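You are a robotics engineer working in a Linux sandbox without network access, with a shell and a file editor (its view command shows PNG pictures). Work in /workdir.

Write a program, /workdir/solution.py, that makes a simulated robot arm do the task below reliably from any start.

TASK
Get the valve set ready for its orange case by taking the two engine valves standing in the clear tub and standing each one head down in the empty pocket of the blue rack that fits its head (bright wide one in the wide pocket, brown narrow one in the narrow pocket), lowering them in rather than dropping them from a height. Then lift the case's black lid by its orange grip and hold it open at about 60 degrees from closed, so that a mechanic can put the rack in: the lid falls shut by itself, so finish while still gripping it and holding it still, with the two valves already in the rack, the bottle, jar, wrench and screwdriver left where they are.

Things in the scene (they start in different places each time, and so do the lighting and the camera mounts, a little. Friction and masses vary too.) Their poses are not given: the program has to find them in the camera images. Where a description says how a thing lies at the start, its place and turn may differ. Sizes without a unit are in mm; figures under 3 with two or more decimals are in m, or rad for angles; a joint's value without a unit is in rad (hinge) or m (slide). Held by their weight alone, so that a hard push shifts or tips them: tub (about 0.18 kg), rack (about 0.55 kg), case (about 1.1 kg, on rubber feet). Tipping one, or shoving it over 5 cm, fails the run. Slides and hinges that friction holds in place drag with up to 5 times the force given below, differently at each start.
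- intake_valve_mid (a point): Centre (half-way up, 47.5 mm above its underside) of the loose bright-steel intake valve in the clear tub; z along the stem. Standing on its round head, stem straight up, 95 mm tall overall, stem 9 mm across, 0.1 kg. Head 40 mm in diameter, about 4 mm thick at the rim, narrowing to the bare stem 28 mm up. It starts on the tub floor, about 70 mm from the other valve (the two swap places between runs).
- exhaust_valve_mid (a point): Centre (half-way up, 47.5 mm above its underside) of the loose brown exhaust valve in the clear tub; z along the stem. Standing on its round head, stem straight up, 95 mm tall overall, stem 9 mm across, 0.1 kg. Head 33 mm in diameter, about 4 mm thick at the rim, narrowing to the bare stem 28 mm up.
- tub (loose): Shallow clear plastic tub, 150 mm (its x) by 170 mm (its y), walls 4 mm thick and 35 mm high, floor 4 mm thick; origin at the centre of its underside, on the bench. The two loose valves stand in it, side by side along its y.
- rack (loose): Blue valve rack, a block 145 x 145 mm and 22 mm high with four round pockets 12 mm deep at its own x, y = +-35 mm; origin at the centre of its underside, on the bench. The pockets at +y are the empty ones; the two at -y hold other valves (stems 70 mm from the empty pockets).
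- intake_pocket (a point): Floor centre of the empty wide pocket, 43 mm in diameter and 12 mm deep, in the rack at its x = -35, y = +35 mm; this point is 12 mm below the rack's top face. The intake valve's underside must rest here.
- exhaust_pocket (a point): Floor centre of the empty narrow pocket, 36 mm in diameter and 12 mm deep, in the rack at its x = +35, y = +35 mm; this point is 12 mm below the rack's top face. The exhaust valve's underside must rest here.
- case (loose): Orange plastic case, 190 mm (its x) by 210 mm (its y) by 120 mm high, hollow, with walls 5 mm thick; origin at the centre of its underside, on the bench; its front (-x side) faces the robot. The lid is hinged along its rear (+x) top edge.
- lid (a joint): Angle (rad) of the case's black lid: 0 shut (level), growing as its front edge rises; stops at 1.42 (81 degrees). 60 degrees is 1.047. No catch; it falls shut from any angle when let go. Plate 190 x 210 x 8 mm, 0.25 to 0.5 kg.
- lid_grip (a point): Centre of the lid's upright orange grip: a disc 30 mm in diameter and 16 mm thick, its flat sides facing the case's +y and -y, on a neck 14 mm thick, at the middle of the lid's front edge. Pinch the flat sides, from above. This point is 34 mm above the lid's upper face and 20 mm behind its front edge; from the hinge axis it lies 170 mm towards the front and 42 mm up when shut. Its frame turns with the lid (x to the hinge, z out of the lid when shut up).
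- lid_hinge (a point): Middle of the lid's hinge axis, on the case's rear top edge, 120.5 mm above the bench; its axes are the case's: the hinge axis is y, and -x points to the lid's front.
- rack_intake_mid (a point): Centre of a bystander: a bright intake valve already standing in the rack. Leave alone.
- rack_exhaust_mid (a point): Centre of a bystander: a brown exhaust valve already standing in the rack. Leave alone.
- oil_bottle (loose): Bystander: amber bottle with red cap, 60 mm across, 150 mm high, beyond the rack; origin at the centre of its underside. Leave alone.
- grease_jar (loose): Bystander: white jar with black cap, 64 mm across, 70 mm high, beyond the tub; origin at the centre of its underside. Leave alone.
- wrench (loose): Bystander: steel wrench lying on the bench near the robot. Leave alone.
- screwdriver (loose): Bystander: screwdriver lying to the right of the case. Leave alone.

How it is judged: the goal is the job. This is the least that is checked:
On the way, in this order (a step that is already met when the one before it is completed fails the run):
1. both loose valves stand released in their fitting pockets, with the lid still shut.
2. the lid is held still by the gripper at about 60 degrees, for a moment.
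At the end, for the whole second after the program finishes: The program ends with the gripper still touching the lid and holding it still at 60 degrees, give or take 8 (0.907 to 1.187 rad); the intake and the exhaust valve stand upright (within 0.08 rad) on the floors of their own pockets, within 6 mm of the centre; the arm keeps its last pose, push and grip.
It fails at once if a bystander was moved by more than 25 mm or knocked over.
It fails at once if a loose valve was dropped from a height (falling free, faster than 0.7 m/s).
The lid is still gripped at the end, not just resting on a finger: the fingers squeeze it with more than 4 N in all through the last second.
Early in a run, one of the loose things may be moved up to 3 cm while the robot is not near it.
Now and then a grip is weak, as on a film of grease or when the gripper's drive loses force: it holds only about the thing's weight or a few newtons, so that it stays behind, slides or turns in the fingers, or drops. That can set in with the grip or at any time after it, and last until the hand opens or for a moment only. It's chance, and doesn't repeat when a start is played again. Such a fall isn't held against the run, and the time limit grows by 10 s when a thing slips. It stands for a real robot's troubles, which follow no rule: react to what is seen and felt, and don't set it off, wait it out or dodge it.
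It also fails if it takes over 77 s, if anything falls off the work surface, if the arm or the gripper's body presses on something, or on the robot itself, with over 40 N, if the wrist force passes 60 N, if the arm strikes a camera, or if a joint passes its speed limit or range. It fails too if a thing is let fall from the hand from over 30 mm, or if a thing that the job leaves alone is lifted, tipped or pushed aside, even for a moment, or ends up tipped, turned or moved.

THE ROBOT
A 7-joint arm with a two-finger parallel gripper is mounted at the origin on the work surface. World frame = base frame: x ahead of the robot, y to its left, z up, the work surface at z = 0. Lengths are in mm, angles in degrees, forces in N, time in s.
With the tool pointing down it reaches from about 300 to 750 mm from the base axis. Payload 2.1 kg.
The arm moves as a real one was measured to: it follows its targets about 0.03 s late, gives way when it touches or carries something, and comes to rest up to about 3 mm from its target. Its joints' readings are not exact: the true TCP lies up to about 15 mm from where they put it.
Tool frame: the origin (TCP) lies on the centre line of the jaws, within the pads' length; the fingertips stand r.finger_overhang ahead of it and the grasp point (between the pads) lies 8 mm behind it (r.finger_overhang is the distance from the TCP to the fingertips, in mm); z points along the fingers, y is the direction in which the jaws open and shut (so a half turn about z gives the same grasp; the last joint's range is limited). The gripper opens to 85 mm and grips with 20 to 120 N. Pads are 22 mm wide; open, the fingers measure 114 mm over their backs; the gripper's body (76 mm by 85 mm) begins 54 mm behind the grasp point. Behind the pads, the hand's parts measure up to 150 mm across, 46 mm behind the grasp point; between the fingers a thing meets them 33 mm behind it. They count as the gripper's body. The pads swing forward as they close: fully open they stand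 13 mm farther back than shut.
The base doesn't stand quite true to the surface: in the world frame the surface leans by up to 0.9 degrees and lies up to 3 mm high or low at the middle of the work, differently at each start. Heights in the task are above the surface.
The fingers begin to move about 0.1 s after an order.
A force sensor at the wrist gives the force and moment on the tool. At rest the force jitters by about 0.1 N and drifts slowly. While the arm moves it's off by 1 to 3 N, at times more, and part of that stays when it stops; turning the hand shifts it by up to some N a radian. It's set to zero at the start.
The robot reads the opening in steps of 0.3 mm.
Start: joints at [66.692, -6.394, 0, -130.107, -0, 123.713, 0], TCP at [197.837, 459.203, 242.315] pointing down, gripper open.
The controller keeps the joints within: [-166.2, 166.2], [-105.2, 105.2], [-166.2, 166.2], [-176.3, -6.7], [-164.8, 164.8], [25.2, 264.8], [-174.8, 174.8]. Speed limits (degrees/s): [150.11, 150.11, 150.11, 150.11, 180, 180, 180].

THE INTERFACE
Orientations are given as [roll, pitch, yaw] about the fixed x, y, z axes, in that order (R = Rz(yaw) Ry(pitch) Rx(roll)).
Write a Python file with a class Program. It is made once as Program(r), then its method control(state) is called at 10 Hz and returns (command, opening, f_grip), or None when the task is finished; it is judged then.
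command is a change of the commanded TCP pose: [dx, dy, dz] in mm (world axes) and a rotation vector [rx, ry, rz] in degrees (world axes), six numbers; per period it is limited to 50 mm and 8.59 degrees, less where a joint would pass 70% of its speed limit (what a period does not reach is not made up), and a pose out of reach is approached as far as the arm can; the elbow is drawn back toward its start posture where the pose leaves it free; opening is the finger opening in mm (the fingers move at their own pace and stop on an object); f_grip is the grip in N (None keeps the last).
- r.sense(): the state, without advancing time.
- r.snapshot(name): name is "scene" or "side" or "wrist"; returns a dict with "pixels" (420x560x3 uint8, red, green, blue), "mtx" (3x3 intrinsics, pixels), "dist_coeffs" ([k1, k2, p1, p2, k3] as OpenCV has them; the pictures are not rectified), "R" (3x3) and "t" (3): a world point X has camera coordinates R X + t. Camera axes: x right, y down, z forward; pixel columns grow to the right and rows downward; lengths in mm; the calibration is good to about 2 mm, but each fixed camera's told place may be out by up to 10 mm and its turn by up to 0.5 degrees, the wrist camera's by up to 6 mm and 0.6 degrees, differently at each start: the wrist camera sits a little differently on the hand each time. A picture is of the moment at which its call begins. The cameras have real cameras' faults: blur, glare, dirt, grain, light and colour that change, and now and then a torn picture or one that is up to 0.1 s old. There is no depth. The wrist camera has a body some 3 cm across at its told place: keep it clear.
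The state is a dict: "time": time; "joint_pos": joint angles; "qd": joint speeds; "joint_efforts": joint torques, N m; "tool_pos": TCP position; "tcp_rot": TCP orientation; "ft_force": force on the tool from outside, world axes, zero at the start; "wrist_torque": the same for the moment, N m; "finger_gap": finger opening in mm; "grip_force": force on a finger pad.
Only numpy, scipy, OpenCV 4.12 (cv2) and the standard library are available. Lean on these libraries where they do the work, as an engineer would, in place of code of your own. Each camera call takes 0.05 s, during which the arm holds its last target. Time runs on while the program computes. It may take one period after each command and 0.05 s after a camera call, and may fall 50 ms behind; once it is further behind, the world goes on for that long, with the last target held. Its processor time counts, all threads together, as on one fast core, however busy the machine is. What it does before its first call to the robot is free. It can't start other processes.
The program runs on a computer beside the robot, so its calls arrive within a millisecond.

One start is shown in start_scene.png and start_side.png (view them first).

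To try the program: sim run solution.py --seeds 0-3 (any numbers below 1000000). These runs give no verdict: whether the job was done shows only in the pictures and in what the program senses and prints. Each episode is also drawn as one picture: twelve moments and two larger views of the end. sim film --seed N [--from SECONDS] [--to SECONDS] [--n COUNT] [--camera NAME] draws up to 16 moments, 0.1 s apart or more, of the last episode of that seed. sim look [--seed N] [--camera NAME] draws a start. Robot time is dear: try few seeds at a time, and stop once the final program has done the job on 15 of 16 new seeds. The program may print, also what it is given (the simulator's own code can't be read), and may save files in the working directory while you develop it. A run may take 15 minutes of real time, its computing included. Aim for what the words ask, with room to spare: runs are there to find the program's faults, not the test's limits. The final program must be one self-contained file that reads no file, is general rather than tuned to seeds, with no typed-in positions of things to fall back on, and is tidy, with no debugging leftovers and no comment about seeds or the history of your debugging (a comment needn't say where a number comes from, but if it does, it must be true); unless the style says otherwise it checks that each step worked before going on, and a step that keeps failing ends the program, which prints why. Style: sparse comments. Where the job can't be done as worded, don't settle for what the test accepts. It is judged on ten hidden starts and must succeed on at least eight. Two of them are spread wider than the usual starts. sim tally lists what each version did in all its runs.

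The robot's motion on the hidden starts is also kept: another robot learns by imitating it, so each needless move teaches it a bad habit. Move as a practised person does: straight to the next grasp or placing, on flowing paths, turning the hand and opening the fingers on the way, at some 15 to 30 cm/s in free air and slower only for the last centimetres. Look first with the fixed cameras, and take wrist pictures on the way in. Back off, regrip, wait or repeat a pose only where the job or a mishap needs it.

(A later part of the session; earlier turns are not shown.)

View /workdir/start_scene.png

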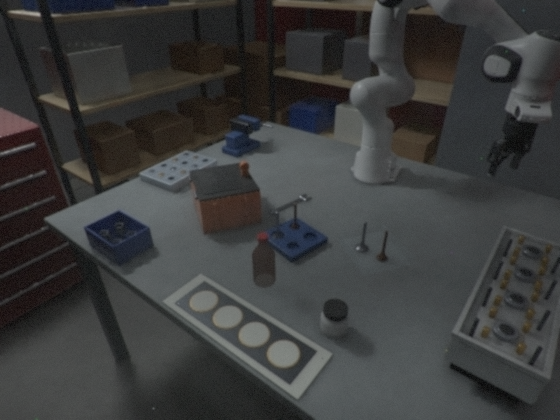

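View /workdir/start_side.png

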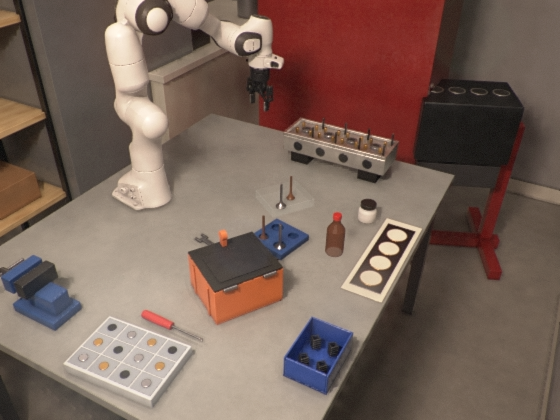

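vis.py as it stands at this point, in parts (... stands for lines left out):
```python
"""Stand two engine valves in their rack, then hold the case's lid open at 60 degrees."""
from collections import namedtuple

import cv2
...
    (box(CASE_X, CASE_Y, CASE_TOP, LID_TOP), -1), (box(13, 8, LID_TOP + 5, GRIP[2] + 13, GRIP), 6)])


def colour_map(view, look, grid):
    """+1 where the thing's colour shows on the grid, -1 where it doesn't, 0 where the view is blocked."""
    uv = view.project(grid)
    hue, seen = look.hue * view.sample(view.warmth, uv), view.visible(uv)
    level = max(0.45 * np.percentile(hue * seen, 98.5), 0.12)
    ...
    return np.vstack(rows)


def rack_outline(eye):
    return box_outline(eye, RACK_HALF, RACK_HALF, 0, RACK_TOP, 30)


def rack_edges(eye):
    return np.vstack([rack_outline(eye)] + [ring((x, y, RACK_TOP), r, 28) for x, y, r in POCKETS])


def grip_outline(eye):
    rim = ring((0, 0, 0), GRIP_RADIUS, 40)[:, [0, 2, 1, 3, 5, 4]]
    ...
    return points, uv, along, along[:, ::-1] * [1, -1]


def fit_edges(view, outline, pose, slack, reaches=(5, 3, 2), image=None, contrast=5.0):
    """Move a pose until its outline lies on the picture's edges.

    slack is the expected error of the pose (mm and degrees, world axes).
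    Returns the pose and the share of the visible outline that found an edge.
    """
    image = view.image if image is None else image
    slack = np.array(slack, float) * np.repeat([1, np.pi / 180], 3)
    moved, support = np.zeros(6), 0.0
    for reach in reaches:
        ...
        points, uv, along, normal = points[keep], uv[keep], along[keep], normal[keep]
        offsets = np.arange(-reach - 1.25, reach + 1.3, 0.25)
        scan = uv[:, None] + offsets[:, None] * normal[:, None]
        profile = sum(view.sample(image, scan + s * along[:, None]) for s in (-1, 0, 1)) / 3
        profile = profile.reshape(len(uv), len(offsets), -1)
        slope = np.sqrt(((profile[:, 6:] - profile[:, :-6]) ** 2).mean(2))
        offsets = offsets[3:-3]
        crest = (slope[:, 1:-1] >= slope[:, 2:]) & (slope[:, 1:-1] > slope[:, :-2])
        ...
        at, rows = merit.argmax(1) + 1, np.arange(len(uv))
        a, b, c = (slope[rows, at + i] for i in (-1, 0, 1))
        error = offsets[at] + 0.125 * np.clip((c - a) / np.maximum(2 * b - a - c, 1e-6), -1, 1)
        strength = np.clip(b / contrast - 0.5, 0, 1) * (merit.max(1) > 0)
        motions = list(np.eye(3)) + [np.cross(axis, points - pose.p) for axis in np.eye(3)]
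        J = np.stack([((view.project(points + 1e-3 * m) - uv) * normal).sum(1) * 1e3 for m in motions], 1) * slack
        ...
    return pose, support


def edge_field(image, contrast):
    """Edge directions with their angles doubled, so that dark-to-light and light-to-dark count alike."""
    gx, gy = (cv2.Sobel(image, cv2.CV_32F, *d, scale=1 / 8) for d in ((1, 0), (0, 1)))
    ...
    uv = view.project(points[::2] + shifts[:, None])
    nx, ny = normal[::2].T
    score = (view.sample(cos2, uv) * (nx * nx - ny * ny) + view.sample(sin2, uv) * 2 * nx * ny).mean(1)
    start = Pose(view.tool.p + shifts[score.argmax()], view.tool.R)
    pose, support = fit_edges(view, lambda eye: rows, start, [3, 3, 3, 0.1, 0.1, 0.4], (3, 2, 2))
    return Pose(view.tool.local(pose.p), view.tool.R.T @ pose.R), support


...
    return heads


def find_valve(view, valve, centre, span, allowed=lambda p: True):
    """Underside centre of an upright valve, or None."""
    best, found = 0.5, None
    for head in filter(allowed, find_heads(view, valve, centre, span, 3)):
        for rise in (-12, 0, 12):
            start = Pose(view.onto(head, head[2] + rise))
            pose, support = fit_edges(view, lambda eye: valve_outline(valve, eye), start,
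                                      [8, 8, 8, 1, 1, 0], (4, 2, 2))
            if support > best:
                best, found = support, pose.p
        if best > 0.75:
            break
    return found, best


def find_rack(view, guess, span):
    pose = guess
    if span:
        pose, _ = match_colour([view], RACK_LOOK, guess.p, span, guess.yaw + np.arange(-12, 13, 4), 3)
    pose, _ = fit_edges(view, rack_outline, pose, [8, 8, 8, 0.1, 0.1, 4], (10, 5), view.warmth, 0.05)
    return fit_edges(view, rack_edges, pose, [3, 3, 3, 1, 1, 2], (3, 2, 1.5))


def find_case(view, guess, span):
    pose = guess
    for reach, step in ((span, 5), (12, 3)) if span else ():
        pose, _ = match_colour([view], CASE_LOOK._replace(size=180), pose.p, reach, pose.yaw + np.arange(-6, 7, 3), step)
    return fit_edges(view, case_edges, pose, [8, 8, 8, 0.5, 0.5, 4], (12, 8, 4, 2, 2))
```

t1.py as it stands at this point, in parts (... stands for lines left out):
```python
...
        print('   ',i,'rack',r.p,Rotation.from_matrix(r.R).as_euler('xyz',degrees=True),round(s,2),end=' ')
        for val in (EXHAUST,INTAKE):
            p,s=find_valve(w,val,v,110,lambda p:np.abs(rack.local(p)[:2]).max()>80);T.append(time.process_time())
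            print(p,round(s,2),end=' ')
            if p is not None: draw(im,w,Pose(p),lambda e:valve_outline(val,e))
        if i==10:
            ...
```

```bash
cd /workdir; python3 - <<'E'
s=open('vis.py').read()
s=s.replace('''

def colour_map(''','''LID_LOOK = Look(1, GRIP[2], 160, [
    (box(CASE_X, CASE_Y, CASE_TOP - 30, CASE_TOP), 1), (box(CASE_X, CASE_Y, CASE_TOP, LID_TOP), -1),
    (box(13, 8, LID_TOP + 10, GRIP[2] + 13, GRIP), 6)])


def colour_map(''')
s=s.replace('''    for reach, step in ((span, 5), (12, 3)) if span else ():
        pose, _ = match_colour([view], CASE_LOOK._replace(size=180), pose.p, reach, pose.yaw + np.arange(-6, 7, 3), step)
    return fit_edges(view, case_edges, pose, [8, 8, 8, 0.5, 0.5, 4], (12, 8, 4, 2, 2))''','''    for reach, step in ((span, 4), (12, 3)) if span else ():
        pose, _ = match_colour([view], LID_LOOK, pose.p, reach, pose.yaw + np.arange(-6, 7, 3), step)
    return fit_at_depths(view, case_edges, pose, GRIP, 10 if span else 0, [6, 6, 6, 0.5, 0.5, 3], (8, 4, 2, 2))''')
s=s.replace('''    pose, _ = fit_edges(view, rack_outline, pose, [8, 8, 8, 0.1, 0.1, 4], (10, 5), view.warmth, 0.05)
    return fit_edges(view, rack_edges, pose, [3, 3, 3, 1, 1, 2], (3, 2, 1.5))''','''    return fit_at_depths(view, rack_edges, pose, RACK_TOP * UP, 10 if span else 0, [5, 5, 5, 0.7, 0.7, 3], (6, 3, 2, 1.5))''')
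s=s.replace('''def rack_outline(eye):
    return box_outline(eye, RACK_HALF, RACK_HALF, 0, RACK_TOP, 30)


def rack_edges(eye):
    return np.vstack([rack_outline(eye)] + [ring((x, y, RACK_TOP), r, 28) for x, y, r in POCKETS])
''','''def rack_edges(eye):
    face = box_outline(eye, RACK_HALF, RACK_HALF, RACK_TOP, RACK_TOP, 24)
    return np.vstack([face] + [ring((x, y, RACK_TOP), r, 32) for x, y, r in POCKETS])
''')
s=s.replace('''def edge_field(''','''def fit_at_depths(view, outline, pose, anchor, spread, slack, reaches):
    """The best of fits started at a few places along the line of sight to the anchor point."""
    at, best = pose.world(anchor), (pose, 0.0)
    for rise in (0, spread, -spread) if spread else (0,):
        start = Pose(pose.p + view.onto(at, at[2] + rise) - at, pose.R)
        best = max(best, fit_edges(view, outline, start, slack, reaches), key=lambda fit: fit[1])
        if best[1] > 0.9:
            break
    return best


def edge_field(''')
s=s.replace('''def fit_edges(view, outline, pose, slack, reaches=(5, 3, 2), image=None, contrast=5.0):''','def fit_edges(view, outline, pose, slack, reaches):').replace("    image = view.image if image is None else image\n","").replace("view.sample(image, scan","view.sample(view.image, scan").replace("b / contrast - 0.5","b / 5 - 0.5").replace("        profile = profile.reshape(len(uv), len(offsets), -1)\n","")
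a=s.index("def find_valve");b=s.index("def find_rack")
s=s[:a]+'''def find_valve(view, valve, centre, span, allowed=lambda p: True):
    """Pose of an upright valve and its support."""
    best = (None, 0.0)
    for head in filter(allowed, find_heads(view, valve, centre, span, 3)):
        fit = fit_at_depths(view, lambda eye: valve_outline(valve, eye), Pose(head), 0 * UP, 12,
                            [6, 6, 6, 1, 1, 0], (4, 2, 2))
        best = max(best, fit, key=lambda fit: fit[1])
        if best[1] > 0.75:
            break
    return best


'''+s[b:]
open('vis.py','w').write(s)
s=open('t1.py').read()
s=s.replace("print(p,round","print(p and p.p,round").replace("Pose(p),","p,").replace("case,50","case,60")
open('t1.py','w').write(s)
E
OMP_NUM_THREADS=1 python3 t1.py | grep '    '
cat > task.py <<'E'


# ---------------------------------------------------------------- motion

PERIOD = 0.1
SPEED = 190.0
OPENING, LID_OPENING = 40.0, 50.0
VALVE_FORCE, LID_FORCE = 40.0, 40.0
GRASP_HEIGHT = 76.0
LID_ANGLE = 60.0


class Path:
    """The commanded pose (x, y, z, yaw, pitch) as a sum of overlapping smooth strokes."""

    def __init__(self, pose):
        self.now = np.array(pose, float)
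        self.halt()

    def halt(self):
        self.goal, self.strokes = self.now.copy(), []

    def move(self, seconds, delay=0.0, xy=None, z=None, yaw=None, pitch=None):
        goal = self.goal.copy()
        for index, value in ((slice(0, 2), xy if xy is None else xy[:2]), (2, z), (3, yaw), (4, pitch)):
            if value is not None:
                goal[index] = value
        self.strokes.append([goal - self.goal, -round(delay / PERIOD), max(round(seconds / PERIOD), 1)])
        self.goal = goal

    def nudge(self, shift):
        self.move(PERIOD, xy=self.goal[:2] + shift[:2], z=self.goal[2] + shift[2])

    def time_to(self, xy, least=0.5):
        return max(0.25 + np.linalg.norm(xy[:2] - self.goal[:2]) / SPEED, least)

    def left(self):
        return max([(count - done) * PERIOD for _, done, count in self.strokes], default=0.0)

    def rotation(self):
        return Rotation.from_euler("xyz", [180, self.now[4], self.now[3]], degrees=True)

    def advance(self):
        before, turned = self.now.copy(), self.rotation()
        self.now = self.goal.copy()
        for stroke in self.strokes:
            stroke[1] += 1
            u = np.clip(stroke[1] / stroke[2], 0, 1)
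            self.now -= stroke[0] * (1 - u * u * (3 - 2 * u))
        self.strokes = [stroke for stroke in self.strokes if stroke[1] < stroke[2]]
        return [*(self.now - before)[:3], *(self.rotation() * turned.inv()).as_rotvec(degrees=True)]


def distance_to_segment(point, a, b):
    point, a, b = point[:2], a[:2], b[:2]
    u = np.clip((point - a) @ (b - a) / max((b - a) @ (b - a), 1e-6), 0, 1)
    return np.linalg.norm(a + u * (b - a) - point)


class Failure(Exception):
    """The job can't go on."""


class Mishap(Exception):
    """A step went wrong and can be tried again."""


# ---------------------------------------------------------------- the job

class Program:
    def __init__(self, r):
        self.r = r
        self.opening, self.squeeze = OPENING, VALVE_FORCE
        self.mount, self.mount_support = None, 0.0
        self.steps = self.job()

    def control(self, state):
        self.state, self.tool = state, tool_pose(state)
        self.gap, self.force = state["finger_gap"], np.array(state["ft_force"])
        try:
            next(self.steps)
        except StopIteration:
            return None
        except Failure as failure:
            print(f"Stopped: {failure}")
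            return None
        return self.path.advance(), self.opening, self.squeeze

    def wait(self, seconds, check=None):
        for _ in range(round(seconds / PERIOD)):
            yield
            if check:
                check()

    def finish(self, early=0.0, check=None):
        yield from self.wait(self.path.left() - early, check)

    def wrist(self):
        state = self.r.sense()
        return View(self.r.snapshot("wrist"), state, self.mount)

    def job(self):
        self.path = Path([*self.tool.p, self.tool.yaw, 0])
        self.survey()
        for valve in (EXHAUST, INTAKE):
            yield from self.attempt(f"setting the {valve.name} valve", lambda: self.set_valve(valve))
        yield from self.attempt("opening the lid", self.open_lid)

    def attempt(self, what, step):
        for _ in range(4):
            try:
                return (yield from step())
            except Mishap as mishap:
                print(f"Trouble {what}: {mishap}")
        raise Failure(f"{what} failed four times")

    def survey(self):
        for _ in range(3):
            views = [View(self.r.snapshot(name)) for name in ("scene", "side")]
            self.rack, rack_score = match_colour(views, RACK_LOOK, colour_blob(views, RACK_LOOK), 60, range(-60, 61, 5), 5)
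            case, _ = match_colour(views, CASE_LOOK, colour_blob(views, CASE_LOOK), 110, range(-65, 66, 5), 8)
            self.case, case_score = match_colour(views, CASE_LOOK, case.p, 25, case.yaw + np.arange(-9, 10, 3), 5)
            spot, valve_score = spot_brown_valve(views, [(self.rack, 90), (self.case, 120)])
            dbg('survey', self.rack, rack_score, self.case, case_score, spot, valve_score)
            if rack_score > 0.2 and case_score > 0.45 and valve_score > 0.3:
                break
        else:
            raise Failure("the fixed cameras don't show the rack, the case and the valves")
        self.places = {EXHAUST.name: spot, INTAKE.name: spot}
        self.seen = set()
        self.yaw = np.degrees(np.arctan2(self.rack.p[1], self.rack.p[0]))
        state = self.r.sense()
        self.mount, support = find_mount(View(self.r.snapshot("wrist"), state))
        dbg('mount', self.mount, support)

    def off_rack(self, point):
        return np.abs(self.rack.local(point)[:2]).max() > RACK_HALF

    # ---- valves

    def set_valve(self, valve):
        pose = yield from self.reach_valve(valve)
        yield from self.grasp_valve(valve, pose)
        yield from self.carry_valve(valve)
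        yield from self.seat_valve(valve)
        yield from self.leave_valve(valve)

    def reach_valve(self, valve):
        path, place = self.path, self.places[valve.name]
        self.opening = OPENING
        seconds = path.time_to(place)
        path.move(seconds, xy=place, yaw=self.yaw)
        path.move(seconds, z=place[2] + (150 if valve.name in self.seen else 170))
        yield from self.finish(0.3)
        span = 60 if valve.name in self.seen else 110
        for look in range(6):
            view = self.wrist()
            if look == 0 and abs(view.gap - OPENING) < 2 and self.mount_support < 0.8:
                change, support = fit_mount(view, view.tool)
                dbg('mount2', change, support)
                if support > 0.8:
                    self.mount, self.mount_support = Pose(self.mount.world(change.p), self.mount.R @ change.R), support
            pose, support = find_valve(view, valve, place, span, self.off_rack)
            dbg('valve', pose, support, view=view, draw=(valve_outline, valve, pose))
            if support < 0.55:
                yield from self.wait(0.3)
                continue
            stem = pose.world(GRASP_HEIGHT * UP)
            miss = np.linalg.norm(stem[:2] - view.tool.p[:2])
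            place, span = pose.p, 20
            self.places[valve.name] = place
            self.seen.add(valve.name)
            if look and miss < 10:
                if valve is EXHAUST:
                    other, support = find_valve(view, INTAKE, place, 100, self.off_rack)
                    dbg('other', other, support, view=view, draw=(valve_outline, INTAKE, other))
                    if support > 0.55:
                        self.places[INTAKE.name] = other.p
                        self.seen.add(INTAKE.name)
                return pose
            seconds = path.time_to(stem)
            path.move(seconds, xy=stem)
            path.move(seconds + 0.3, z=place[2] + 125)
            yield from self.finish(0.3)
        raise Failure(f"the {valve.name} valve is not to be seen")

    def grasp_valve(self, valve, pose):
        stem = pose.world(GRASP_HEIGHT * UP)
        self.path.move(0.3, xy=stem)
        self.path.move(0.7, z=stem[2])
        yield from self.finish(0.1)
        yield from self.close(2 * STEM_RADIUS)
        self.held = self.tool.local(pose.p)

    def close(self, width):
        self.opening = 0.0
        for _ in range(10):
            yield
            if self.state["grip_force"] > 15 and self.gap < width + 3:
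                break
        dbg('closed', self.gap, self.state["grip_force"])

    def look_held(self, view, valve, slack=4.0):
        pose, support = find_held(view, valve, self.held, slack)
        dbg('held', view.tool.local(pose.p), support, view=view, draw=(head_outline, valve, pose))
        if support > 0.6:
            self.held = view.tool.local(pose.p)
        return support

    def look_rack(self, view, valve, span):
        view.hide(view.tool.world(self.held) + np.vstack([ring(z * UP, valve.radius + 1, 16)[:, :3] for z in (0, 4)]))
        view.hide(np.vstack([view.tool.world(self.held) + box(6, 6, 0, 0), view.tool.world(box(6, 6, 0, 0))]))
        pose, support = find_rack(view, self.rack, span)
        dbg('rack', pose, support, pose.world(valve.pocket), view=view, draw=(rack_edges, None, pose))
        if support > 0.6:
            self.rack = pose
        return support > 0.6

    def over_pocket(self, valve):
        """TCP position that puts the held valve on its pocket's floor."""
        return self.rack.world(valve.pocket) - self.tool.R @ self.held

    def carry_valve(self, valve):
        path = self.path
        start, target = self.tool.p, self.over_pocket(valve)
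        other = self.places[(INTAKE if valve is EXHAUST else EXHAUST).name]
        stems = [other, self.rack.world([-35, -35, 0]), self.rack.world([35, -35, 0])]
        clear = min(distance_to_segment(stem, start, target) for stem in stems) > 50
        path.move(0.8 if clear else 0.9, z=start[2] + (85 if clear else 120))
        yield from self.wait(0.4 if clear else 0.6)
        self.look_held(self.wrist(), valve)
        path.move(path.time_to(target), xy=target)
        yield from self.finish(0.3)
        span = 60
        for look in range(6):
            view = self.wrist()
            self.look_held(view, valve)
            if not self.look_rack(view, valve, span):
                yield from self.wait(0.3)
                continue
            target = self.over_pocket(valve)
            if not span and np.linalg.norm(target[:2] - view.tool.p[:2]) < 4:
                return
            span = 0
            seconds = path.time_to(target)
            path.move(seconds, xy=target)
            path.move(max(seconds + 0.2, (path.goal[2] - target[2]) / 110), z=target[2] + POCKET_DEPTH + 10)
            yield from self.finish(0.1)
        raise Failure("the rack is not to be seen")

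    def seat_valve(self, valve):
        path = self.path
        yield
        rest = self.force
        while True:
            miss = self.over_pocket(valve) - self.tool.p
            height = -miss[2]
            dbg('seat', miss, self.force - rest, path.now[:3] - self.tool.p, self.state["wrist_torque"])
            if self.force[2] - rest[2] > 4 or height < -8:
                break
            steer = 0.6 * miss[:2] * (height > POCKET_DEPTH + 2)
            path.nudge([*steer, -2.0])
            yield
        view = self.wrist()
        self.look_held(view, valve)
        self.look_rack(view, valve, 0)
        dbg('seated', self.over_pocket(valve) - self.tool.p, self.force - rest, path.now[:3] - self.tool.p)
        if height > 7:
            raise Failure("rim")

    def leave_valve(self, valve):
        self.opening = OPENING
        self.path.move(0.2, z=self.tool.p[2] + 0.5)
        yield from self.wait(0.3)
        floor = self.rack.world(valve.pocket)
        self.path.move(0.6, z=floor[2] + (140 if valve is EXHAUST else 190))
        yield from self.wait(0.4)
        view = self.wrist()
        pose, support = fit_edges(view, lambda eye: valve_outline(valve, eye), Pose(floor, self.rack.R), [2, 2, 4, 1, 1, 0], (3, 2))
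        dbg('left', pose, support, pose.p - floor, view=view, draw=(valve_outline, valve, pose))
        self.places[valve.name] = floor

    # ---- lid

    def open_lid(self):
        yield from self.reach_lid()
        yield from self.swing_lid()

    def reach_lid(self):
        path = self.path
        self.opening, self.squeeze = LID_OPENING, LID_FORCE
        grip = self.case.world(GRIP)
        seconds = max(path.time_to(grip), abs(self.case.yaw - path.goal[3]) / 45)
        path.move(seconds, xy=grip, yaw=self.case.yaw)
        path.move(0.7 * seconds, z=grip[2] + 85)
        yield from self.finish(0.3)
        span = 60
        for look in range(6):
            view = self.wrist()
            pose, support = find_case(view, self.case, span)
            dbg('case', pose, support, pose.world(GRIP), view=view, draw=(case_edges, None, pose))
            if support < 0.6:
                yield from self.wait(0.3)
                continue
            self.case, grip = pose, pose.world(GRIP)
            if not span and np.linalg.norm(grip[:2] - view.tool.p[:2]) < 10:
                break
            span = 0
            seconds = path.time_to(grip)
            path.move(seconds, xy=grip, yaw=pose.yaw)
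            path.move(seconds + 0.3, z=grip[2] + 42)
            yield from self.finish(0.3)
        else:
            raise Failure("the lid's grip is not to be seen")
        path.move(0.3, xy=grip, yaw=self.case.yaw)
        path.move(0.7, z=grip[2] - 6)
        yield from self.finish(0.1)
        self.rest = self.force
        yield from self.close(GRIP_THICKNESS)

    def grip_at(self, angle):
        return self.case.world(HINGE + euler([0, angle, 0]) @ (GRIP - HINGE))

    def swing_lid(self):
        path, last = self.path, 0.0
        for u in np.linspace(0, 1, 21)[1:]:
            angle = LID_ANGLE * u * u * (3 - 2 * u)
            outward = unit(self.grip_at(angle) - self.case.world(HINGE))
            sideways = self.case.R[:, 1]
            load = self.force - self.rest
            give = sum(axis * np.sign(load @ axis) * min(0.1 * max(abs(load @ axis) - 3, 0), 1) for axis in (outward, sideways))
            dbg('swing', angle, load @ outward, load @ sideways, load @ np.cross(sideways, outward), give, self.gap, self.state["grip_force"])
            path.nudge(self.grip_at(angle) - self.grip_at(last) + give)
            last = angle
            yield
        yield from self.wait(0.4)
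        view = self.wrist()
        dbg('end', self.force - self.rest, view=view, draw=(grip_outline, None, Pose(self.grip_at(60) - self.case.R @ GRIP, self.case.R)))
        dbg('side', view=View(self.r.snapshot('side')), draw=None)
E
python3 - <<'E'
s=open('/workdir/vis.py').read()
s=s.replace('''    start = Pose(view.tool.p + shifts[score.argmax()], view.tool.R)
    pose, support = fit_edges(view, lambda eye: rows, start, [3, 3, 3, 0.1, 0.1, 0.4], (3, 2, 2))
''','''    return fit_mount(view, Pose(view.tool.p + shifts[score.argmax()], view.tool.R))


def fit_mount(view, start):
    rows = finger_outline(view.gap)
    bare = copy.copy(view)
    bare.clear = np.ones_like(view.clear)
    pose, support = fit_edges(bare, lambda eye: rows, start, [3, 3, 3, 0.1, 0.1, 0.4], (3, 2, 2))
''').replace("from collections","import copy\nfrom collections")
s=s.replace('''def find_rack(''','''def find_held(view, valve, held, slack):
    """Pose of the head of the valve that hangs in the hand, last known at held in the tool frame."""
    head = view.tool.world(held)
    head = (find_heads(view, valve, head, 15, 1) or [head])[0]
    return fit_edges(view, lambda eye: head_outline(valve, eye), Pose(head), [slack, slack, slack, 0, 0, 0], (3, 2, 2))


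def find_rack(''')
open('/workdir/vis.py','w').write(s)
E
cat > dbg.py <<'E'


import pickle, os, time
np.set_printoptions(precision=1, suppress=True, linewidth=200)
_L = dict(pics=[], st=[], txt=[]); _P = [None]
def _f(a):
    if isinstance(a, Pose): return f"{a.p}{Rotation.from_matrix(a.R).as_euler('xyz',degrees=True)}"
    if isinstance(a, (float, np.floating)): return f"{a:.2f}"
    return str(a)
def dbg(*a, view=None, draw=None):
    t = f"{_P[0].state['time']:.2f} " + ' '.join(map(_f, a))
    _L['txt'].append(t)
    if view is not None:
        uv = None
        if draw and draw[2] is not None:
            fn, v, pose = draw; eye = pose.local(view.camera.p)
            uv = view.project(pose.world((fn(v, eye) if v else fn(eye))[:, :3]))
        _L['pics'].append((t, len(_L['raw']) - 1, uv))
class _R:
    def __init__(s, r): s.r = r; _L['raw'] = []
    def sense(s): return s.r.sense()
    def snapshot(s, n):
        st = s.r.sense(); p = s.r.snapshot(n); m = _P[0].mount
        _L['raw'].append((n, p, st, m and (m.p, m.R))); return p
_Base = Program
class Program(_Base):
    def __init__(s, r):
        _P[0] = s; super().__init__(_R(r))
    def control(s, st):
        c = None
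        try:
            c = super().control(st)
            _L['st'].append((st, s.path.now.copy(), s.opening))
        finally:
            if c is None or st['time'] > 74:
                n = len(os.listdir('runs')); print('log', n)
                pickle.dump(_L, open('runs/r%d.pkl' % n, 'wb'))
                c = None
        return c
E
mkdir -p runs; cat > show.py <<'E'
import pickle,sys,cv2,numpy as np
L=pickle.load(open('runs/r%s.pkl'%sys.argv[1],'rb'))
skip=sys.argv[2].split(',') if len(sys.argv)>2 else []
for t in L['txt']:
    if t.split()[1] not in skip: print(t)
ims={}
for t,i,uv in L['pics']:
    if i not in ims:
        im=cv2.resize(L['raw'][i][1]['pixels'][...,::-1],None,fx=2,fy=2,interpolation=cv2.INTER_CUBIC); ims[i]=im
        cv2.putText(im,'%d '%i+' '.join(t.split()[:2]),(230,150),0,1,(0,0,255),2)
    if uv is not None:
        for u in np.clip(uv,-999,999): cv2.circle(ims[i],tuple(((u+.5)*16-4).astype(int)),8,(0,255,0),-1,cv2.LINE_AA,3)
a=[cv2.resize(im[110:710,200:920],(504,420),interpolation=cv2.INTER_AREA) for im in ims.values()]
while len(a)%4: a.append(a[0]*0)
cv2.imwrite('d/m.png',np.vstack([np.hstack(a[i:i+4]) for i in range(0,len(a),4)]))
E
cat vis.py task.py dbg.py > dev.py; sim run dev.py --seeds 1; python3 show.py 0
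```

View /workdir/d/m.png

```text
[ 576. -300.    0.] -9.999999999999998 0.7516944
0 [552.  12.   0.] [552.   2.   0.] -15.000000000000002 0.69 | [ 632. -228.    0.] [ 571. -305.    0.] -13.0 0.75 | [600. 284.   4.] 0.8653865 [0.07 0.09 0.08]
   mount 6 [ 4.4   3.5  -1.04] [-0.    0.   -0.14] 0.97 0.098
    6 rack [553.63   7.84   5.37] [  0.18  -0.76 -11.96] 0.96 [606.3  292.27   5.1 ] 1.0 [557.09 243.84  -7.58] 0.89 [0.02 0.03 0.05 0.06]
    8 rack [552.21   4.53   6.52] [ -0.33   0.03 -12.21] 0.96 [603.42 291.97   3.64] 1.0 [544.83 243.38   8.47] 0.92 [0.01 0.03 0.06 0.05]
    10 rack [550.15   1.11   3.39] [ -0.1   -0.25 -12.  ] 0.98 None 0.0 [553.45 237.47   4.62] 0.69 case [ 546.49 -266.48    8.56] 2.0 0.18 [0.01 0.03 0.05 0.08 0.05]
[ 560. -228.    0.] 5.0 0.74753225
1 [576.  52.   0.] [576.  27.   0.] -5.0 0.59 | [ 640. -196.    0.] [ 560. -233.    0.] -1.0 0.78 | [652. 268.   4.] 0.959916 [0.08 0.09 0.07]
    6 rack [588.78  37.29   6.43] [ 0.61 -0.21 -3.61] 0.89 None 0.0 None 0.0 [0.01 0.04 0.04 0.04]
    8 rack [588.53  32.78   6.7 ] [-0.01 -0.03 -3.44] 0.97 [672.35 281.2    4.13] 1.0 [629.24 349.27   4.65] 0.94 [0.02 0.03 0.05 0.05]
    10 rack [586.45  29.55   4.41] [ 0.61 -0.39 -3.17] 0.99 None 0.0 None 0.0 case [ 544.56 -219.52    1.55] -4.2 0.99 [0.01 0.03 0.05 0.05 0.03]
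[ 512. -268.    0.] -45.00000000000001 0.76183325
2 [480.  20.   0.] [475.   5.   0.] -9.999999999999998 0.57 | [ 584. -268.    0.] [ 507. -273.    0.] -42.00000000000001 0.82 | [468. 244.   4.] 0.99376315 [0.07 0.08 0.08]
    6 rack [470.74   8.69  -0.69] [ 0.23 -1.47 -7.1 ] 0.88 [466.8  250.23  -0.89] 0.94 [491.2  178.32   1.61] 0.93 [0.01 0.05 0.06 0.03]
    8 rack [468.47   6.9    1.87] [ 0.04 -0.75 -6.94] 0.9 [464.11 250.52  -1.73] 1.0 [488.96 178.08   0.09] 0.95 [0.01 0.02 0.04 0.04]
    10 rack [465.84   3.98  -3.43] [ 0.37 -0.34 -6.34] 0.91 None 0.0 [486.11 173.53   0.46] 1.0 case [ 528.22 -286.77    2.11] -41.7 0.98 [0.01 0.02 0.03 0.03 0.02]
[ 544. -156.    0.] -5.0 0.7158739
3 [432. 108.   0.] [432.  88.   0.] 15.000000000000002 0.5 | [ 616. -132.    0.] [ 539. -166.    0.] -13.999999999999998 0.73 | [664. 244.   4.] 0.98677343 [0.04 0.06 0.05]
   mount 6 [ 0.85 -0.53  4.86] [ 0.    0.   -0.04] 0.96 0.05
    6 rack [457.38  97.09   7.15] [-0.67 -0.22 16.64] 0.94 None 0.0 None 0.0 [0.01 0.02 0.03 0.03]
    8 rack [455.86  94.07   8.35] [-0.14 -0.14 17.  ] 0.9 None 0.0 [633.43 200.47   4.74] 0.83 [0.01 0.02 0.03 0.04]
    10 rack [452.23  90.08   5.71] [-0.69 -0.37 16.83] 0.96 [687.8  265.27  -7.08] 0.82 [622.99 189.87  13.5 ] 0.89 case [ 469.03 -247.1    -1.  ] -12.9 0.05 [0.01 0.02 0.04 0.04 0.03]
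[ 576. -180.    0.] 9.999999999999998 0.68648106
4 [608. 196.   0.] [613. 191.   0.] -5.0 0.48 | [ 656. -164.    0.] [ 571. -185.    0.] 6.999999999999999 0.71 | [472. 400.   4.] 0.55784416 [0.04 0.06 0.05]
   mount 6 [5.81 3.24 3.27] [-0.    0.   -0.09] 0.95 0.051
    6 rack [604.85 195.51   8.05] [-0.01 -0.04  5.88] 0.24 [479.32 397.5    6.59] 1.0 [495.36 332.74   8.31] 0.98 [0.01 0.02 0.03 0.03]
    8 rack [627.53 172.94   9.07] [  0.43  -0.09 -11.56] 0.98 [476.59 399.34   2.25] 1.0 [493.05 333.17   4.79] 1.0 [0.01 0.02 0.03 0.04]
    10 rack [625.49 169.53   3.82] [ -0.16  -0.49 -11.72] 0.95 None 0.0 None 0.0 case [ 533.12 -127.49   -4.66] 20.2 0.17 [0.01 0.02 0.03 0.03 0.03]
[ 576. -124.    0.] 19.999999999999996 0.736006
5 [456. 116.   0.] [471.  81.   0.] 0.0 0.42 | [ 648. -180.    0.] [ 576. -129.    0.] 19.999999999999996 0.8 | [392. 300.   4.] 0.8888404 [0.04 0.07 0.05]
    6 rack [475.2   80.55   5.79] [-0.55 -0.74 -1.07] 0.8 [408.6  304.45   0.57] 0.87 [457.66 243.93  -4.25] 0.9 [0.01 0.03 0.04 0.05]
    8 rack [474.45  76.87   5.98] [-0.23 -0.53 -0.74] 0.97 [407.75 303.37  -0.42] 0.98 [455.07 243.52   2.7 ] 0.85 [0.01 0.02 0.04 0.04]
    10 rack [472.94  72.24   2.14] [-0.9  -1.1  -0.69] 0.89 None 0.0 None 0.0 case [521.57 -97.71 -15.21] 29.2 0.22 [0.01 0.03 0.03 0.03 0.03]
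seed 1: ran (23.96 s, 0.06 s of it while the program computed)
  peaks (forces smoothed over 0.04 s; joint_speed as a share of its limit): {'wrist_N': 8.08, 'joint_speed': 0.28}
  printed:
    log 0
seed 1 drawn, picture: /workdir/pics/film_8_1.png
1 run
0.00 survey [552.   2.   0.][  0.   0. -15.] 0.69 [ 571. -305.    0.][  0.   0. -13.] 0.75 [600. 284.   4.] 0.87
0.00 mount [ 3.8  3.8 -2.8][-0.   0.  -0.2] 0.70
2.51 mount2 [ 0.5 -0.3  1.7][0.  0.  0.1] 1.00
2.51 valve [604.  290.7   2.3][ 0.1 -0.  -0. ] 1.00
3.06 valve [602.4 290.1   5.2][ 0.  -0.2 -0. ] 0.98
3.06 other [545.1 244.2   6.4][ 0.2 -0.5 -0. ] 0.90
4.11 closed 7.84 39.08
4.51 held [-0.9  0.3 74.5] 1.00
5.86 held [-0.7  0.3 75.2] 1.00
5.86 rack [551.6   3.9   4.9][ -0.3   0.3 -12.3] 0.88 [593.3  30.7  14.5]
6.51 held [-1.3  0.2 74.3] 1.00
6.51 rack [551.1   4.2   6.2][ -0.4  -0.3 -12. ] 0.81 [592.5  31.3  16.2]
6.66 seat [  0.1   1.6 -21.1] [0. 0. 0.] [0.2 1.1 0.2] [-0.  -0.1 -0. ]
6.76 seat [  0.3  -0.3 -20.5] [-0.1  0.2  0.1] [ 0.5  0.2 -1.3] [ 0. -0. -0.]
6.86 seat [  0.4  -1.7 -18.4] [ 0.   1.2 -0.4] [ 0.7 -1.2 -1.1] [ 0.1 -0.  -0. ]
6.96 seat [  0.1  -0.6 -15.6] [-0.4  0.8 -0.3] [ 0.7 -1.2 -0.4] [ 0. -0. -0.]
7.06 seat [ -0.2   0.9 -13.5] [ 0.  -0.1 -0.7] [ 0.4 -0.  -0.3] [-0. -0. -0.]
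7.16 seat [ -0.2   0.7 -12. ] [-0.4  0.6 -0.5] [ 0.4 -0.2 -0.7] [ 0. -0. -0.]
7.26 seat [ -0.1  -0.  -10.1] [-0.3  0.4 -0.4] [ 0.5 -0.9 -0.8] [ 0. -0. -0.]
7.36 seat [-0.1  0.2 -7.8] [-0.6  0.2 -0.2] [ 0.5 -0.7 -0.6] [ 0. -0. -0.]
7.46 seat [-0.2  0.5 -5.8] [-0.3  0.3 -0.3] [ 0.5 -0.3 -0.5] [ 0. -0.  0.]
7.56 seat [-0.2  0.4 -3.9] [-0.3  0.2 -0.4] [ 0.5 -0.4 -0.7] [ 0. -0. -0.]
7.66 seat [-0.1  0.2 -1.9] [-0.3  0.1 -0.3] [ 0.5 -0.6 -0.7] [ 0. -0. -0.]
7.76 seat [-0.1  0.3  0.1] [0.  0.  0.1] [ 0.5 -0.6 -0.7] [ 0.  -0.1 -0. ]
7.86 seat [-0.1  0.4  2.2] [-0.2  0.3 -0.5] [ 0.5 -0.4 -0.6] [ 0.  -0.1 -0. ]
7.96 seat [-0.1  0.4  4.1] [-0.4  0.5  2.6] [ 0.5 -0.5 -0.7] [ 0.1  0.1 -0. ]
8.06 seat [-0.7  0.2  4.2] [-0.8  0.6  4.5] [ 0.  -0.7 -2.5] [ 0.1  0.2 -0. ]
8.06 held [-1.1  0.6 72.2] 0.76
8.06 rack [550.7   4.4   6.2][ -0.4  -0.6 -12. ] 0.85 [592.1  31.4  16.3]
8.06 seated [-1.4  0.7  2.2] [-0.8  0.6  4.5] [ 0.  -0.7 -2.5]
8.81 left [593.1  30.1  15.6][ -0.5  -0.8 -12. ] 0.87 [ 1.1 -1.3 -0.7]
9.96 valve [548.4 243.9   0.9][-0.3 -0.4  0. ] 0.73
10.51 valve [546. 245.   6.][ 0.  -0.2 -0. ] 0.92
11.56 closed 7.84 39.96
11.96 held [-0.4  0.3 74.8] 0.94
13.01 held [  1.3 -13.4  74.3] 0.89
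13.01 rack [551.8   5.5   7.6][ -0.1  -0.1 -12.1] 0.92 [524.9  47.1  17.4]
13.66 held [-0.5  0.2 74.1] 0.97
13.66 rack [551.2   4.9   6.8][ -0.3  -0.2 -12.2] 0.92 [524.3  46.6  16.5]
14.31 held [-0.6  0.3 74.4] 1.00
14.31 rack [551.2   5.    6.5][ -0.6  -0.2 -12.3] 0.96 [524.4  46.7  16.1]
14.46 seat [  1.   -0.5 -22.1] [0. 0. 0.] [ 0.9 -0.3 -0.1] [ 0. -0. -0.]
14.56 seat [  0.9  -0.4 -21.4] [-0.   0.4  0.5] [ 1.5 -0.5 -1.4] [ 0. -0.  0.]
14.66 seat [  0.5  -0.1 -18.9] [ 0.2 -0.   0.3] [ 1.6 -0.5 -0.9] [ 0. -0. -0.]
14.76 seat [ -0.1   0.1 -16.1] [0.3 0.1 0. ] [ 1.2 -0.3 -0.1] [ 0. -0. -0.]
14.86 seat [ -0.4  -0.  -14.3] [0.2 0.1 0.3] [ 0.9 -0.4 -0.3] [ 0. -0. -0.]
14.96 seat [ -0.4  -0.3 -12.9] [-0.1 -0.   0.3] [ 0.6 -0.6 -0.9] [ 0. -0. -0.]
15.06 seat [ -0.5  -0.2 -11. ] [0.2 0.1 0.4] [ 0.5 -0.6 -1. ] [ 0. -0. -0.]
15.16 seat [-0.5 -0.1 -8.8] [ 0.  -0.1  0.2] [ 0.5 -0.5 -0.8] [ 0. -0. -0.]
15.26 seat [-0.5 -0.2 -6.7] [ 0.3  0.2 -0.1] [ 0.5 -0.6 -0.7] [ 0. -0.  0.]
15.36 seat [-0.5 -0.2 -4.8] [ 0.4 -0.2  0.3] [ 0.5 -0.6 -0.8] [ 0. -0. -0.]
15.46 seat [-0.5 -0.2 -2.9] [ 0.2 -0.2  0.4] [ 0.5 -0.6 -0.9] [ 0. -0. -0.]
15.56 seat [-0.5 -0.2 -0.8] [ 0.1 -0.2  0.2] [ 0.5 -0.5 -0.8] [ 0. -0. -0.]
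15.66 seat [-0.5 -0.2  1.2] [-0.   0.1  0.1] [ 0.5 -0.5 -0.8] [ 0. -0. -0.]
15.76 seat [-0.5 -0.2  3.2] [ 0.1  0.4 -0. ] [ 0.5 -0.5 -0.8] [ 0. -0. -0.]
15.86 seat [-1.  -0.3  4.2] [-0.5  0.1  2.6] [ 0.1 -0.7 -1.7] [ 0.  0. -0.]
15.96 seat [-1.  -0.3  5.5] [-0.1  0.1  2.9] [ 0.1 -0.7 -2.5] [ 0. -0. -0.]
16.06 seat [-1.1 -0.3  7.8] [-3.6  1.4 21.6] [ 0.  -0.7 -2.2] [ 0.6  0.9 -0. ]
16.06 held [ 0.1  1.  72.5] 0.76
16.06 rack [550.6   5.2   6.4][ -0.5  -0.  -12.3] 0.90 [523.9  46.9  16. ]
16.06 seated [-2.4  0.6  5.8] [-3.6  1.4 21.6] [ 0.  -0.7 -2.2]
16.81 left [524.7  46.4  18.2][ -0.4  -0.6 -12.3] 0.87 [ 0.8 -0.6  2.1]
18.56 case [ 595.8 -318.5    5.4][ -0.2   0.2 -12.1] 0.95 [ 523.2 -302.3  168.2]
19.11 case [ 594.3 -319.7    6.3][ -0.9   0.1 -12.5] 0.89 [ 522. -301.  169.]
20.16 closed 15.40 39.41
20.16 swing 0.44 -0.46 0.59 -1.79 [0. 0. 0.] 15.40 39.41
20.26 swing 1.68 0.80 0.84 -1.20 [0. 0. 0.] 15.40 39.39
20.36 swing 3.65 -0.02 0.85 -4.08 [0. 0. 0.] 15.40 39.20
20.46 swing 6.24 -2.99 0.11 -6.64 [0. 0. 0.] 15.40 39.08
20.56 swing 9.38 -2.29 0.22 -6.43 [0. 0. 0.] 15.40 39.06
20.66 swing 12.96 -3.15 -0.40 -6.09 [ 0. -0. -0.] 15.40 39.03
20.76 swing 16.91 -3.76 -0.79 -5.86 [ 0.1 -0.  -0. ] 15.40 39.06
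20.86 swing 21.12 -4.46 -1.10 -5.70 [ 0.1 -0.  -0.1] 15.40 39.06
20.96 swing 25.52 -4.54 -1.07 -5.62 [ 0.1 -0.  -0.1] 15.40 39.09
21.06 swing 30.00 -3.24 -1.31 -5.13 [ 0. -0. -0.] 15.40 39.26
21.16 swing 34.48 -4.51 -0.54 -5.38 [ 0.1 -0.  -0.1] 15.40 39.09
21.26 swing 38.88 -3.92 -0.39 -5.65 [ 0.1 -0.  -0.1] 15.40 39.08
21.36 swing 43.09 -4.38 -0.72 -5.22 [ 0.1 -0.  -0.1] 15.40 39.07
21.46 swing 47.04 -4.24 0.16 -4.87 [ 0.1 -0.  -0.1] 15.40 39.06
21.56 swing 50.62 -5.36 -0.19 -4.63 [ 0.1 -0.  -0.2] 15.40 39.12
21.66 swing 53.76 -5.19 0.39 -4.23 [ 0.1 -0.  -0.2] 15.40 39.15
21.76 swing 56.36 -5.56 0.10 -3.89 [ 0.1 -0.  -0.2] 15.40 39.06
21.86 swing 58.32 -5.97 -0.09 -4.05 [ 0.1 -0.  -0.3] 15.40 39.02
21.96 swing 59.57 -7.62 0.28 -4.21 [ 0.1 -0.  -0.4] 15.40 39.03
22.06 swing 60.00 -7.61 0.31 -2.83 [ 0.1 -0.  -0.4] 15.40 39.04
22.56 end [-0.9  0.4 -7.6]
22.56 side
```

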